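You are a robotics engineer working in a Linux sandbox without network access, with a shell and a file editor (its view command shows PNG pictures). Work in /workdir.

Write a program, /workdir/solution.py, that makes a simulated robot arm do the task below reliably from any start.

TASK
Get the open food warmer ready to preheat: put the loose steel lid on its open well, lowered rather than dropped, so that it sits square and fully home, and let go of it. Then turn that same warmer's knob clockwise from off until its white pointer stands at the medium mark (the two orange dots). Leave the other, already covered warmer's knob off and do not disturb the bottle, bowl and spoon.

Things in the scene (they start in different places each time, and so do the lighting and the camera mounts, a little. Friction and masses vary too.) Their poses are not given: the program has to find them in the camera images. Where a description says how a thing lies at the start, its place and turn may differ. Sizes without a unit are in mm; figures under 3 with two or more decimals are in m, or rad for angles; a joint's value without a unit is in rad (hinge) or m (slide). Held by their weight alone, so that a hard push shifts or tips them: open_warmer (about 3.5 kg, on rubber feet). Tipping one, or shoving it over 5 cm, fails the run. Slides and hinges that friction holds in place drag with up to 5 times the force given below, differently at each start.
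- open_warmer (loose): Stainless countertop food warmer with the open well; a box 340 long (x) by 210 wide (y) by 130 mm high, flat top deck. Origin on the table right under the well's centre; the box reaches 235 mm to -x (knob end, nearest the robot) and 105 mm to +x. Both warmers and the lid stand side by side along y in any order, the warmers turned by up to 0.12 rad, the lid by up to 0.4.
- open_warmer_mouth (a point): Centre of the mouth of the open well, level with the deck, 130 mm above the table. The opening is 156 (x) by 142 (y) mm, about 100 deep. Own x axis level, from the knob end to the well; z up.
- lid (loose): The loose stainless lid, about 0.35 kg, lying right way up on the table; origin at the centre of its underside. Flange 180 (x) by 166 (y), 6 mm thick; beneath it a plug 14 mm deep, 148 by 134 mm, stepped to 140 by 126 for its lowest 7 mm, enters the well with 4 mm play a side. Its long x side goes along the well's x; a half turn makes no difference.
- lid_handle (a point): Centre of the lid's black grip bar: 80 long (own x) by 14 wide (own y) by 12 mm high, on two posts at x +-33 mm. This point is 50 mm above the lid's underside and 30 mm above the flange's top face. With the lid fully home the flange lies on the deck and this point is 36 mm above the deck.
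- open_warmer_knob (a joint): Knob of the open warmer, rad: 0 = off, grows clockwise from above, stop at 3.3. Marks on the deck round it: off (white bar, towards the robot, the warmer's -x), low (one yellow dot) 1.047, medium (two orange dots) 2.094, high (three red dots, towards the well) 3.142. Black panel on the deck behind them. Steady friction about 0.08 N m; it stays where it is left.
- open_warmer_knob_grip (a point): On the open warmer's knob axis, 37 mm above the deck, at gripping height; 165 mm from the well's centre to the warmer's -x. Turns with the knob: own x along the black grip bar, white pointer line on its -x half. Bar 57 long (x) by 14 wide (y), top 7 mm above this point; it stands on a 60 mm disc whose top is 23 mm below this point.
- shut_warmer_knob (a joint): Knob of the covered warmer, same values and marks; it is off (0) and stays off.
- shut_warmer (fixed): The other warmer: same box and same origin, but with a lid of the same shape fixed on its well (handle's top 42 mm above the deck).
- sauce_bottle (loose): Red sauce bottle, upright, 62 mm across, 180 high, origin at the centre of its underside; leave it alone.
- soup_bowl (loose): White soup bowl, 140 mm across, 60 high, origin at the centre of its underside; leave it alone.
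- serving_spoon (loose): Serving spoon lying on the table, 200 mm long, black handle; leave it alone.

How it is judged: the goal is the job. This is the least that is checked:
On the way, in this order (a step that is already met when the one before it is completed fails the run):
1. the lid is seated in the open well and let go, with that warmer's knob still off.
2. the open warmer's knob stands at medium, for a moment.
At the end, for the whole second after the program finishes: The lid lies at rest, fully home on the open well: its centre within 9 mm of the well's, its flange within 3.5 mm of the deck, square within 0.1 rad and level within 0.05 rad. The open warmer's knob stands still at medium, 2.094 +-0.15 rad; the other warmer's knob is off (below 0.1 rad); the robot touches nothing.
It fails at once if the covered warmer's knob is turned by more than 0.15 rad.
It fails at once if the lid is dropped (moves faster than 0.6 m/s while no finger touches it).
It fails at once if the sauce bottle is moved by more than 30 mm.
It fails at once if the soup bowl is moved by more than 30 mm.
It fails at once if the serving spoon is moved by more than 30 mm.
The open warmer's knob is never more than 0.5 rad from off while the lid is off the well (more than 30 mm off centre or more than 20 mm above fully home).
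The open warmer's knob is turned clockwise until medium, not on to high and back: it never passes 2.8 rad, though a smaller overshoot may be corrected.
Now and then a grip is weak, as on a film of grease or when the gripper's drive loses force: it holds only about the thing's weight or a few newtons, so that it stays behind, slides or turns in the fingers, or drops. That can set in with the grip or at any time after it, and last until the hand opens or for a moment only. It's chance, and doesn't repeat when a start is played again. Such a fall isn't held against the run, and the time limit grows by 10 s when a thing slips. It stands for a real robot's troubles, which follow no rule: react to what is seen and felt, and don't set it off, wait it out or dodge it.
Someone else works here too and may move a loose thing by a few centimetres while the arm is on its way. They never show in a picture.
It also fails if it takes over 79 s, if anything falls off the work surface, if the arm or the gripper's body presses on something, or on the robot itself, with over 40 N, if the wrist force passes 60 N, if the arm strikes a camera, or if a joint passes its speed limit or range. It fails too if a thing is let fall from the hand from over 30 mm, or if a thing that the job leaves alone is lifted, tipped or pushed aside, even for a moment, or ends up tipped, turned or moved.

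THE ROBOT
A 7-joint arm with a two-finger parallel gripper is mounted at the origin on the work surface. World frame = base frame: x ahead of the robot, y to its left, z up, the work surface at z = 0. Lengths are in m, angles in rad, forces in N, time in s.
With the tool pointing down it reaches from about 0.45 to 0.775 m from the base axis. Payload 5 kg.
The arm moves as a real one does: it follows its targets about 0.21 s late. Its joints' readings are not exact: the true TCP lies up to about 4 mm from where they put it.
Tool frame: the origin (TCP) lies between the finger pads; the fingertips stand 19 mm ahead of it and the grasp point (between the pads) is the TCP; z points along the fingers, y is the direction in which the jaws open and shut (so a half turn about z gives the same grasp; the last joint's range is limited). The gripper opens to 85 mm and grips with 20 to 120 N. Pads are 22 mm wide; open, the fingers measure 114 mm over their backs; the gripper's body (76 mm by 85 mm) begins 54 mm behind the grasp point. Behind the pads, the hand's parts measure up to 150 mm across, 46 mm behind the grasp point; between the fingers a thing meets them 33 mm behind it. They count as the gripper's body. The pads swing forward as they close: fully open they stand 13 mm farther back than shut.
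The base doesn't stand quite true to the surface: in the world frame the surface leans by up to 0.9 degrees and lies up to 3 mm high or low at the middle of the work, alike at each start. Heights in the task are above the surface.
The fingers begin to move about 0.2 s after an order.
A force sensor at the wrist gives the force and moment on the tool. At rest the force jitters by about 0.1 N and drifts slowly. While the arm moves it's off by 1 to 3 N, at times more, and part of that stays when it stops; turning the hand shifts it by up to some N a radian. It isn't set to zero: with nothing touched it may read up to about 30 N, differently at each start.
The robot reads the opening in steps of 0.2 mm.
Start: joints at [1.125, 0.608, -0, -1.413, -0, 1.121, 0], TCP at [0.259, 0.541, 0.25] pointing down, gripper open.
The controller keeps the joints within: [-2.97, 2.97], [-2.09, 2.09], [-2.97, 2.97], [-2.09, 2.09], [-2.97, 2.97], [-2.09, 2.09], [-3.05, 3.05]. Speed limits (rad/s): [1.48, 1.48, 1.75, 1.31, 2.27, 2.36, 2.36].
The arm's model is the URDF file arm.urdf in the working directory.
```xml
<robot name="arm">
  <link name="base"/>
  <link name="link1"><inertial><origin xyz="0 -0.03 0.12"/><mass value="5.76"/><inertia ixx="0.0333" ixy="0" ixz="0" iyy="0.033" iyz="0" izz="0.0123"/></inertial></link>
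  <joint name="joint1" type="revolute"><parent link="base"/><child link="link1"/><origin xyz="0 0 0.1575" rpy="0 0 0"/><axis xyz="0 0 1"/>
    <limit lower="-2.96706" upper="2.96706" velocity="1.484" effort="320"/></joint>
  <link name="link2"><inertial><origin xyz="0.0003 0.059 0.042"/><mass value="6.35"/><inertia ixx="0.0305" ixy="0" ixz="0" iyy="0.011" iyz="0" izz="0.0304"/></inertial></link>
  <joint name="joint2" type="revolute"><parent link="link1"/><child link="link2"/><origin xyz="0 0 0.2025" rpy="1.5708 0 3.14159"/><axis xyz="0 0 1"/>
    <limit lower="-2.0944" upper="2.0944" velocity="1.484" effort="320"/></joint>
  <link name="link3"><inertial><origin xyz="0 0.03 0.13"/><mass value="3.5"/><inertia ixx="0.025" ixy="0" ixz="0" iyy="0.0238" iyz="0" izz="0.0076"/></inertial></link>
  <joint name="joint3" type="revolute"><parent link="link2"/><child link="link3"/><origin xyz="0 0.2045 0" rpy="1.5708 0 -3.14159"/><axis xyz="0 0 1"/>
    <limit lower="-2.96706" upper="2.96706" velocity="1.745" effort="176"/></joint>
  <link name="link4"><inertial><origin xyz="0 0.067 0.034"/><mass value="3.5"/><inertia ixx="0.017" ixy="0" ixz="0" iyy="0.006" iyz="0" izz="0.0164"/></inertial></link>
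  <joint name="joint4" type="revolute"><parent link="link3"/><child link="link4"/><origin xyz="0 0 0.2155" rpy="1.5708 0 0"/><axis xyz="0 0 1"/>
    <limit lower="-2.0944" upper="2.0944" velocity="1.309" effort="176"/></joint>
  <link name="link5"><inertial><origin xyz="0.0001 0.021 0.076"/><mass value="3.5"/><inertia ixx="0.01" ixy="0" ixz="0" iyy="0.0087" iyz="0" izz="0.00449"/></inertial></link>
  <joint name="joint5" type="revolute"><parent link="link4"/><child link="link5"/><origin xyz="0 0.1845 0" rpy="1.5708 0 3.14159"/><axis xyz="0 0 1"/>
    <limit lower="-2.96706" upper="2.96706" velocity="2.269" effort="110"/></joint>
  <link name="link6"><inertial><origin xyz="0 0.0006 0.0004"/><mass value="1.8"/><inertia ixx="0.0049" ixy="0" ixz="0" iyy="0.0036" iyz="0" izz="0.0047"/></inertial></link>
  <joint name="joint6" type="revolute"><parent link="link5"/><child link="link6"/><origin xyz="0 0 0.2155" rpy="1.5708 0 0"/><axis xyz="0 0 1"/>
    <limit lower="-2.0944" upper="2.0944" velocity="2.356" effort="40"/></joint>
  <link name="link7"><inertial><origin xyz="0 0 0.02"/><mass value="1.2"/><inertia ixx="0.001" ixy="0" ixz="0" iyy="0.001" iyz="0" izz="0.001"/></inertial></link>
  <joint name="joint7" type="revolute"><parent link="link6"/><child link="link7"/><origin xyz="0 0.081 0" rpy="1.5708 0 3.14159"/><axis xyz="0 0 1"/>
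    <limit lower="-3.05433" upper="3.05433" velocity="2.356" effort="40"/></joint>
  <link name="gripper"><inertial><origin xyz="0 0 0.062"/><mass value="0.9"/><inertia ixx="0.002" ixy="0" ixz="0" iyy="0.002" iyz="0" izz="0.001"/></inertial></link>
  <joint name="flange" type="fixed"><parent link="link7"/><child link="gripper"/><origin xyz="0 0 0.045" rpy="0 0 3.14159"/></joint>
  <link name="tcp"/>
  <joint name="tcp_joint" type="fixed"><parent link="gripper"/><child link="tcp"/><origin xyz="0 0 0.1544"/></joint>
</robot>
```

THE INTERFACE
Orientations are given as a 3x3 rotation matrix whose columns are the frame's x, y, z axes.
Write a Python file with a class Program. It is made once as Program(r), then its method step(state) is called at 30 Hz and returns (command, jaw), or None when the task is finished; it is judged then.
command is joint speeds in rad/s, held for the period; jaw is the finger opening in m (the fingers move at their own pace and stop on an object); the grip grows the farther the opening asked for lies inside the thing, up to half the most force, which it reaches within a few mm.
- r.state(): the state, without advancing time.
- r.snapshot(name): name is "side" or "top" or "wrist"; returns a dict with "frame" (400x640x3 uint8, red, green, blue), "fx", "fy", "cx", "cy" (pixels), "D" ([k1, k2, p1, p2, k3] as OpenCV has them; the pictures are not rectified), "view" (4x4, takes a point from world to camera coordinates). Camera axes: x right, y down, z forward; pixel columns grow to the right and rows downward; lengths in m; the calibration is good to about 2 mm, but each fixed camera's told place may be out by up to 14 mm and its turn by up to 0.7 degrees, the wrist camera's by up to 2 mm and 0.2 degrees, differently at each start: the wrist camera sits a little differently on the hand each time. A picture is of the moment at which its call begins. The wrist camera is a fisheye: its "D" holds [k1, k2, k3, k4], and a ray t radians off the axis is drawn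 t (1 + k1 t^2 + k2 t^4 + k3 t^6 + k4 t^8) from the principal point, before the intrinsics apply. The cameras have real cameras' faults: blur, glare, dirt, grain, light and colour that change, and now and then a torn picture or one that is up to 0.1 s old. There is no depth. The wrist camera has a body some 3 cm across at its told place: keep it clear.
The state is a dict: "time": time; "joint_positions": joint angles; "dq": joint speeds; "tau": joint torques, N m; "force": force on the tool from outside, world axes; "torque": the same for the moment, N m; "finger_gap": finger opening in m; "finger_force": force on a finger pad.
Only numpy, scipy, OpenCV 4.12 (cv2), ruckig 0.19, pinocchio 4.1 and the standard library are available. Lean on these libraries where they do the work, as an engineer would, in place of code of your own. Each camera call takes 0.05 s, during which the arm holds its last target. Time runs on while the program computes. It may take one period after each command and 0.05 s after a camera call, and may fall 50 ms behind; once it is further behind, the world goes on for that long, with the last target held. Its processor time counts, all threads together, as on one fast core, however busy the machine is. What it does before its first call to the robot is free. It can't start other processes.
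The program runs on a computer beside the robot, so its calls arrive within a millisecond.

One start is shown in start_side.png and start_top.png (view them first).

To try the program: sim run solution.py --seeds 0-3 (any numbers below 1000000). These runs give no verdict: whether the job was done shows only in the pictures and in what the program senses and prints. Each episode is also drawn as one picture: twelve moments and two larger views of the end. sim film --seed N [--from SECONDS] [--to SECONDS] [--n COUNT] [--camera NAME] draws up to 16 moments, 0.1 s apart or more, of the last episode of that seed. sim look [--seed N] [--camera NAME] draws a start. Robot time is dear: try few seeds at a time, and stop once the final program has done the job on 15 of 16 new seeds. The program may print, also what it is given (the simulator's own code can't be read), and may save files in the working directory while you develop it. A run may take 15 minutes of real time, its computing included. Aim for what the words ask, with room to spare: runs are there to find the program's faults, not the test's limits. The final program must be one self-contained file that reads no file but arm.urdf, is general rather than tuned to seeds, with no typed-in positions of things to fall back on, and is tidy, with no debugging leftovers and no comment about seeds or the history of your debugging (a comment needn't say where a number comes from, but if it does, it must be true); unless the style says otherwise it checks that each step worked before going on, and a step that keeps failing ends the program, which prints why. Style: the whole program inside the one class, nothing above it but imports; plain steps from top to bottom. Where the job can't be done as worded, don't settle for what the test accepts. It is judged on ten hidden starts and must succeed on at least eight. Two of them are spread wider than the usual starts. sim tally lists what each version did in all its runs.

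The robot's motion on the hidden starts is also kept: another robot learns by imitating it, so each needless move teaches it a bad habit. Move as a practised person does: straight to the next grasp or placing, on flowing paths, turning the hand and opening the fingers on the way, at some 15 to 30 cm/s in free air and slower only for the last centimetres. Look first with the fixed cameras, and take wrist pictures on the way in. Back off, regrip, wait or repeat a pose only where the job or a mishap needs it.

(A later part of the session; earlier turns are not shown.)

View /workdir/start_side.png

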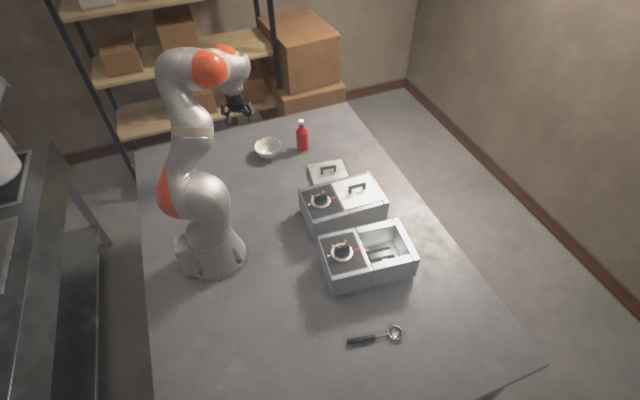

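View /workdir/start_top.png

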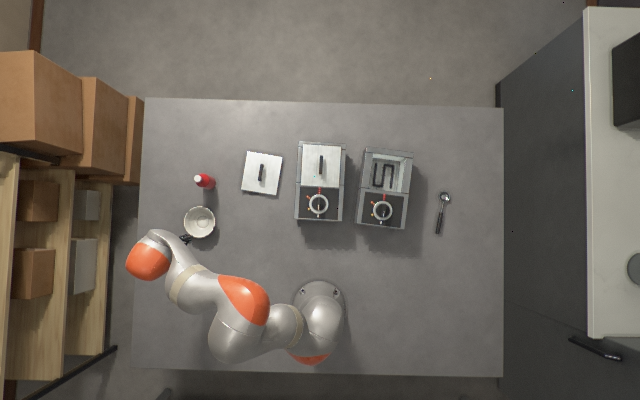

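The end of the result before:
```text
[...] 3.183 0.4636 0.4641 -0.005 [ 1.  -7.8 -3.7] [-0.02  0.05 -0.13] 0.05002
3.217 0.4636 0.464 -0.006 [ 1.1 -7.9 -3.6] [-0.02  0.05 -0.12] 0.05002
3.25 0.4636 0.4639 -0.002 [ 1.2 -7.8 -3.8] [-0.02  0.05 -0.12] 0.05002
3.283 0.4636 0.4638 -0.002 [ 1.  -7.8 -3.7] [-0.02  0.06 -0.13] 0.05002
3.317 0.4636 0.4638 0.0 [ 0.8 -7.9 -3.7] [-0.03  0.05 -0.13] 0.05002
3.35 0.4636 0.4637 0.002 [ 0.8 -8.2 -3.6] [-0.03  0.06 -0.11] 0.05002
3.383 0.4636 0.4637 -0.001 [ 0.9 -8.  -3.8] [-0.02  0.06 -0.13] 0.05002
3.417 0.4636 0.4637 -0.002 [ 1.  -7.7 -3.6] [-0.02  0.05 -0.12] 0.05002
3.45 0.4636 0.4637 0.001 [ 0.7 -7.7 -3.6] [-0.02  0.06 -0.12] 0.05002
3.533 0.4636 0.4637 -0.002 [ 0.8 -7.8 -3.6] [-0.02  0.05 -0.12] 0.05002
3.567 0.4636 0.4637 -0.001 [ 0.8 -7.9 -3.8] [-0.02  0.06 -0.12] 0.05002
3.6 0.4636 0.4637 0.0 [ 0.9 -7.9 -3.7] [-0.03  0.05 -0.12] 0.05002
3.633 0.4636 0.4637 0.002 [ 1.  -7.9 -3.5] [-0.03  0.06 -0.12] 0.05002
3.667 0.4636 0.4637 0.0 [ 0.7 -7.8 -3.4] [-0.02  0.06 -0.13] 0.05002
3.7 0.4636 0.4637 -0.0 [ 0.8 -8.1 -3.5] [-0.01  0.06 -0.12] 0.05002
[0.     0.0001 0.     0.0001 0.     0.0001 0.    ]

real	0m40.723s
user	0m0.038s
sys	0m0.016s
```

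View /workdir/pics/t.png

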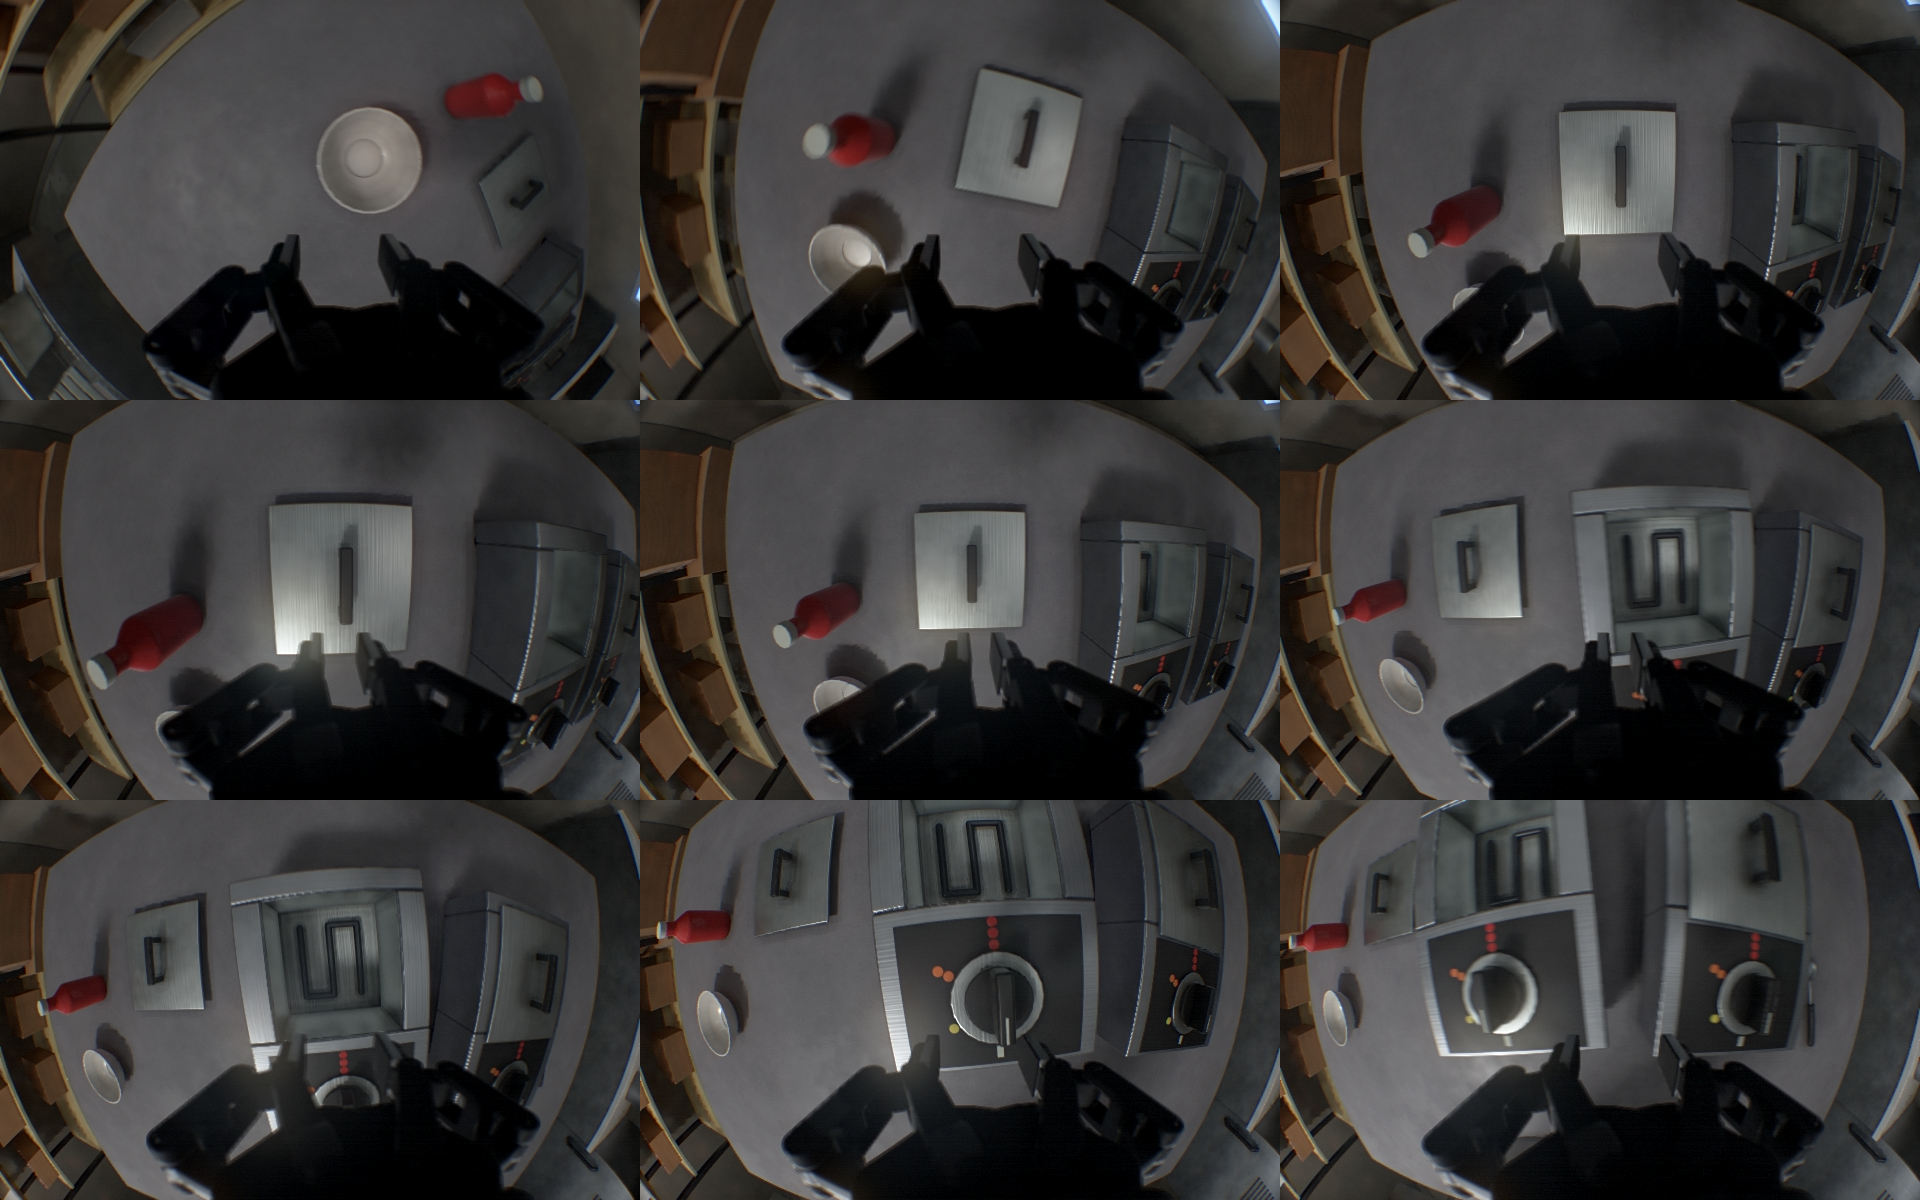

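```bash
cd /workdir; cat > dev/v3.py <<'E'
import pickle,numpy as np,cv2
log,pics=pickle.load(open('data/fly.pkl','rb'))
def proj(c,P):
    X=P@c['view'][:3,:3].T+c['view'][:3,3]; r=np.hypot(X[...,0],X[...,1]); t=np.arctan2(r,X[...,2]);k=c['D']
    d=t*(1+k[0]*t**2+k[1]*t**4+k[2]*t**6+k[3]*t**8)/r
    return np.stack([X[...,0]*d*c['fx']+c['cx'],X[...,1]*d*c['fy']+c['cy']],-1).astype(np.float32)
o=[]
for i in (19,23):
    x,y=np.meshgrid(.76-np.arange(1200)/3000,.15-np.arange(900)/3000,indexing='ij')
    m=proj(pics[i],np.stack([x,y,x*0+.13],-1))
    o.append(cv2.convertScaleAbs(cv2.remap(pics[i]['frame'],m,None,cv2.INTER_CUBIC),alpha=1.7))
cv2.imwrite('pics/t.png',np.hstack(o)[...,::-1])
cv2.imwrite('pics/s.png',cv2.convertScaleAbs(cv2.resize(pics[23]['frame'],None,fx=3,fy=3,interpolation=cv2.INTER_CUBIC),alpha=1.7)[...,::-1])
E
python3 dev/v3.py
```

View /workdir/pics/t.png

View /workdir/pics/s.png

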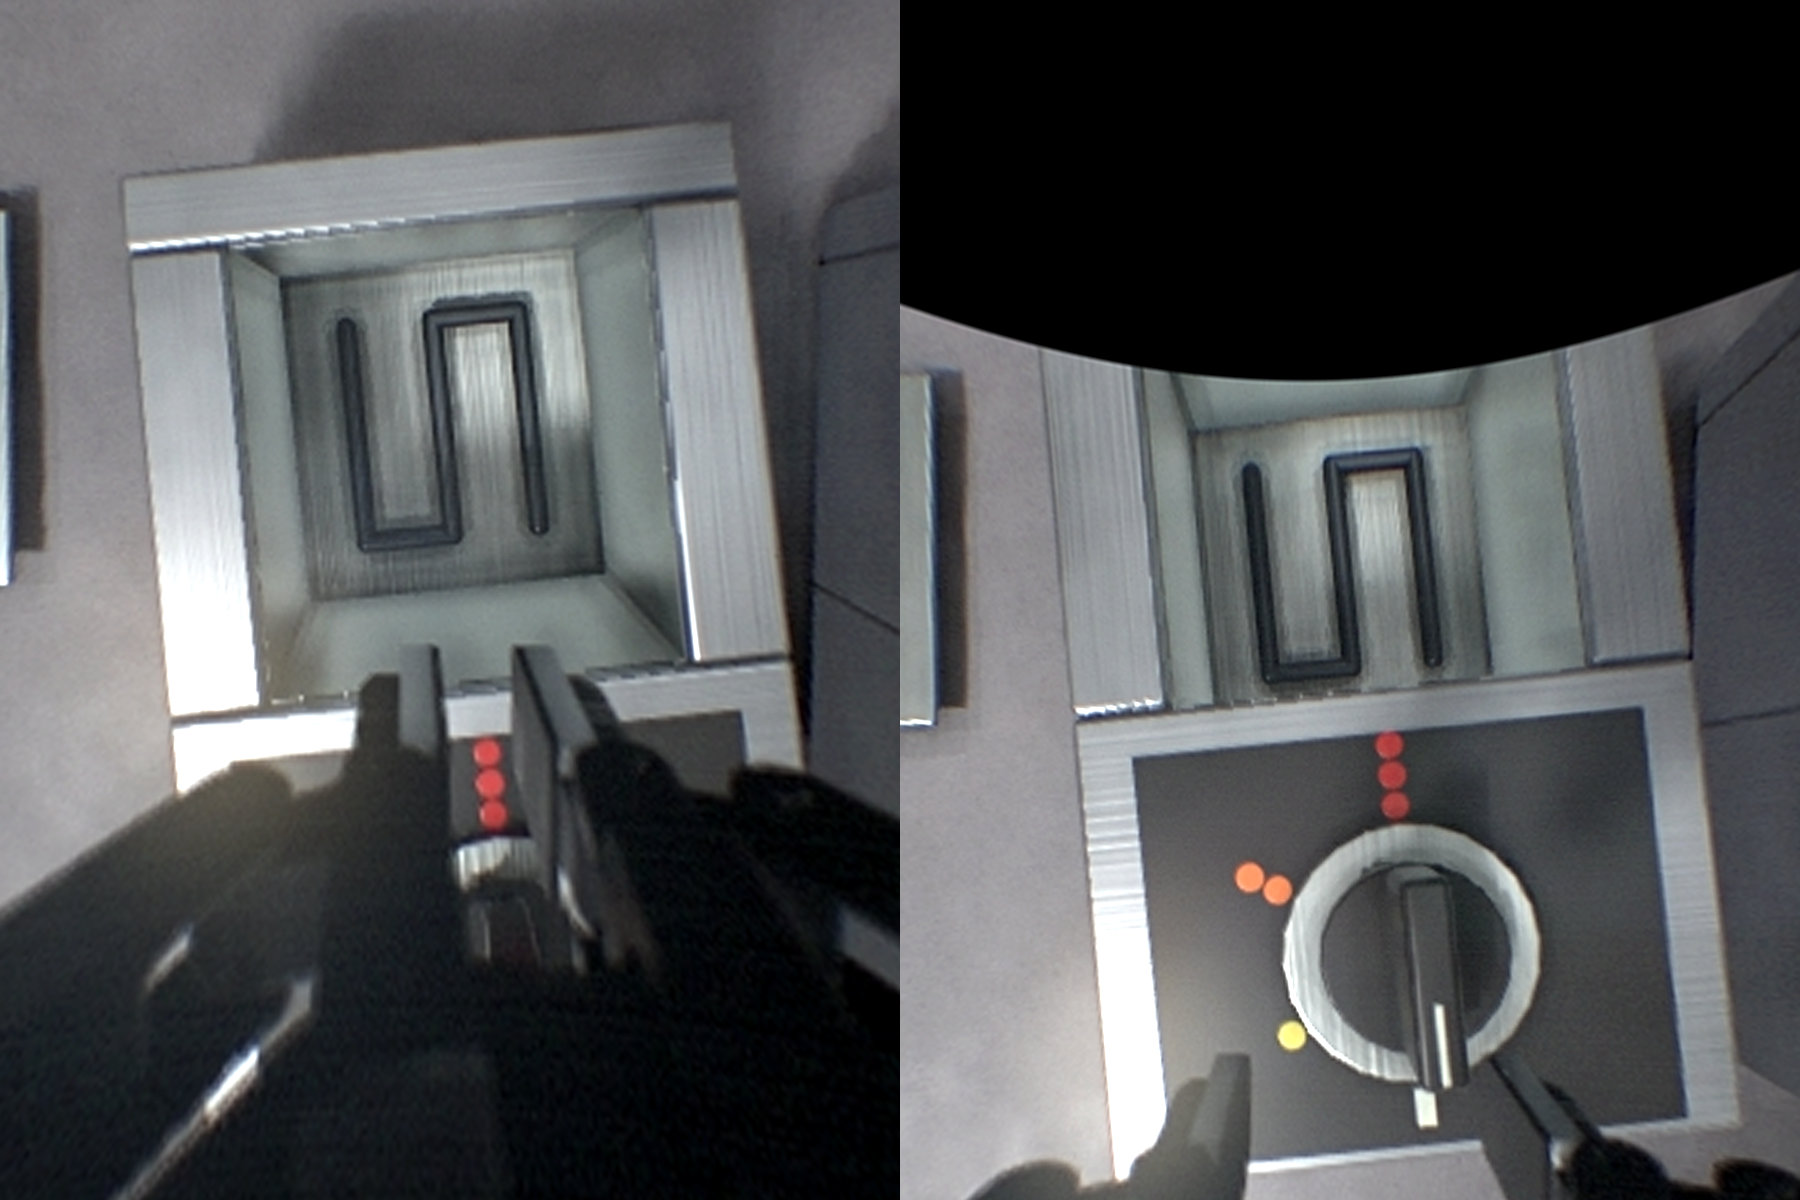

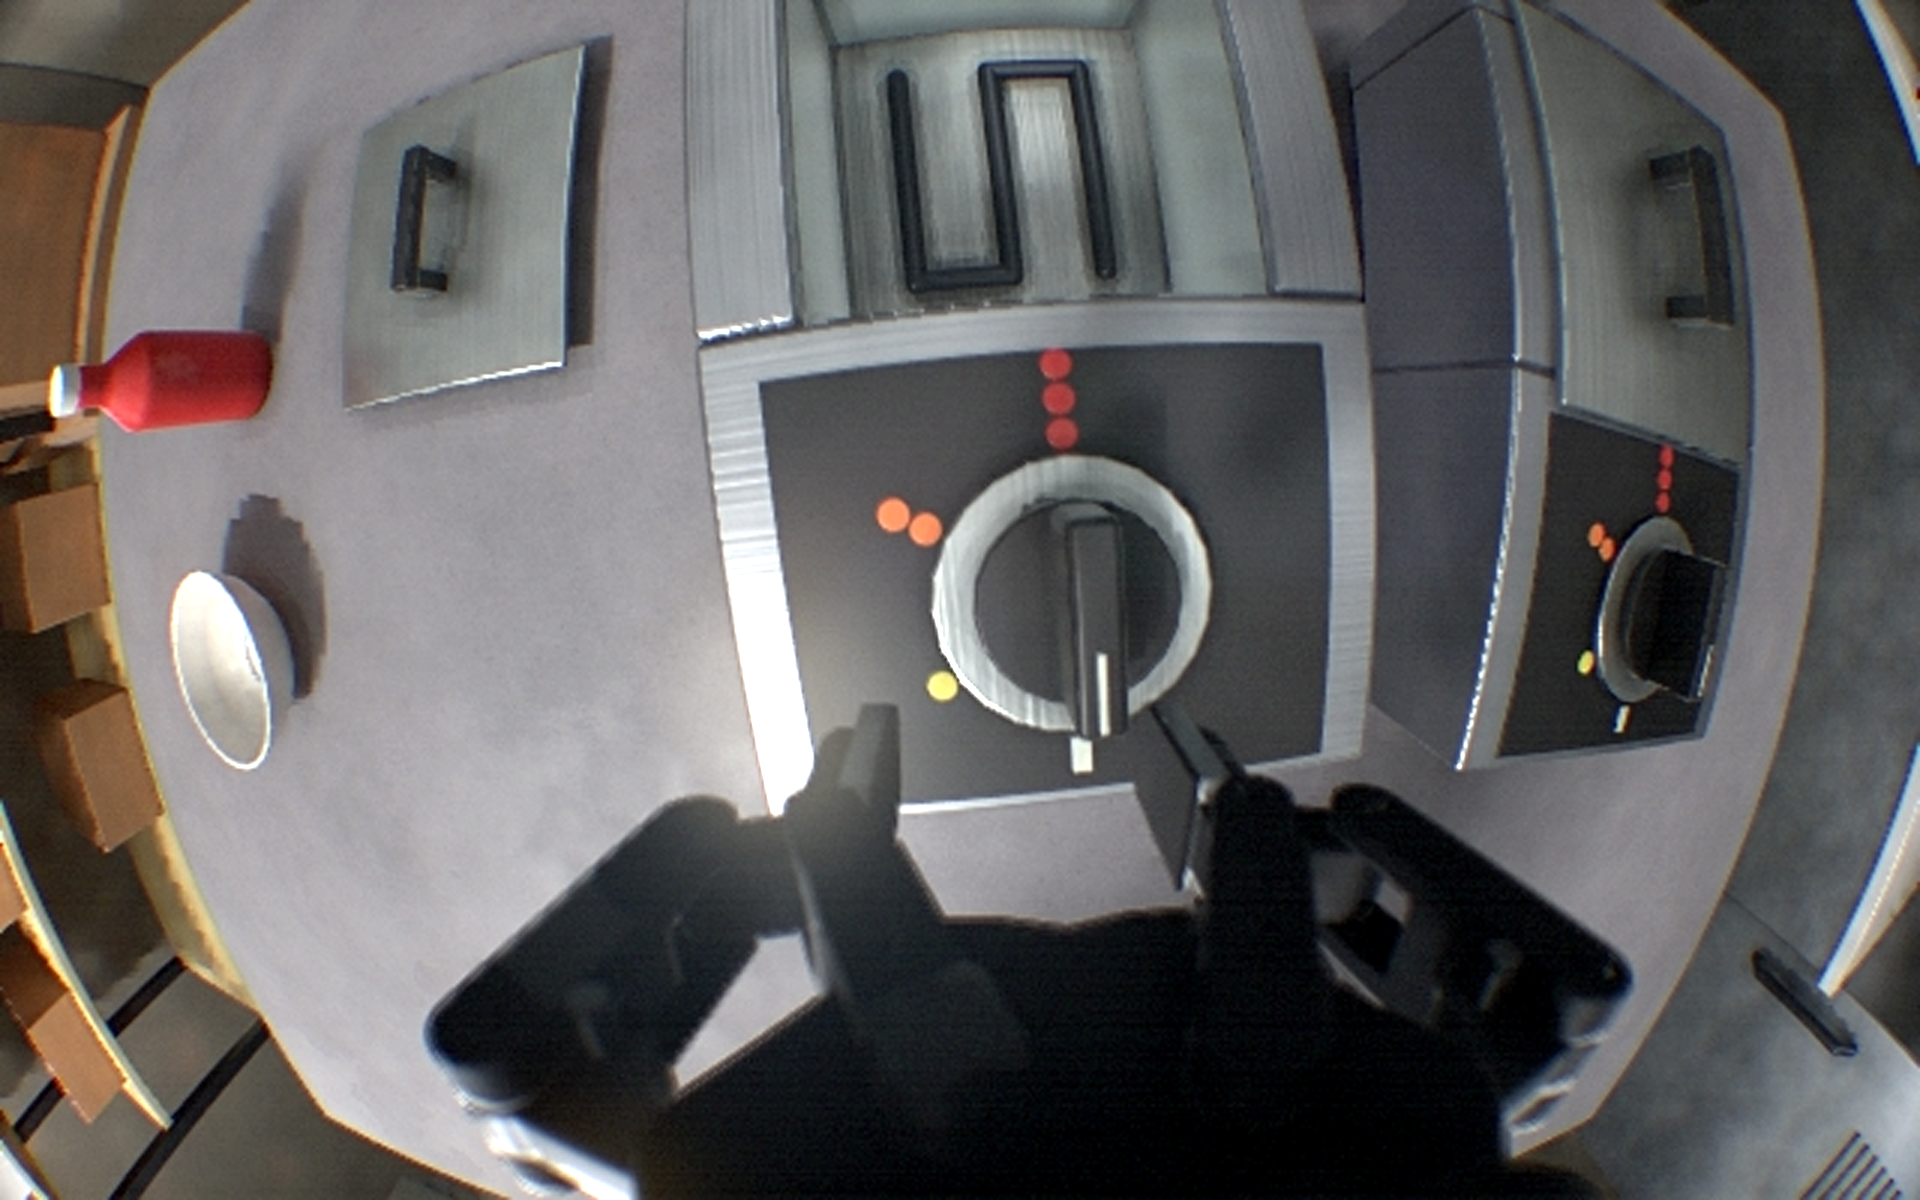

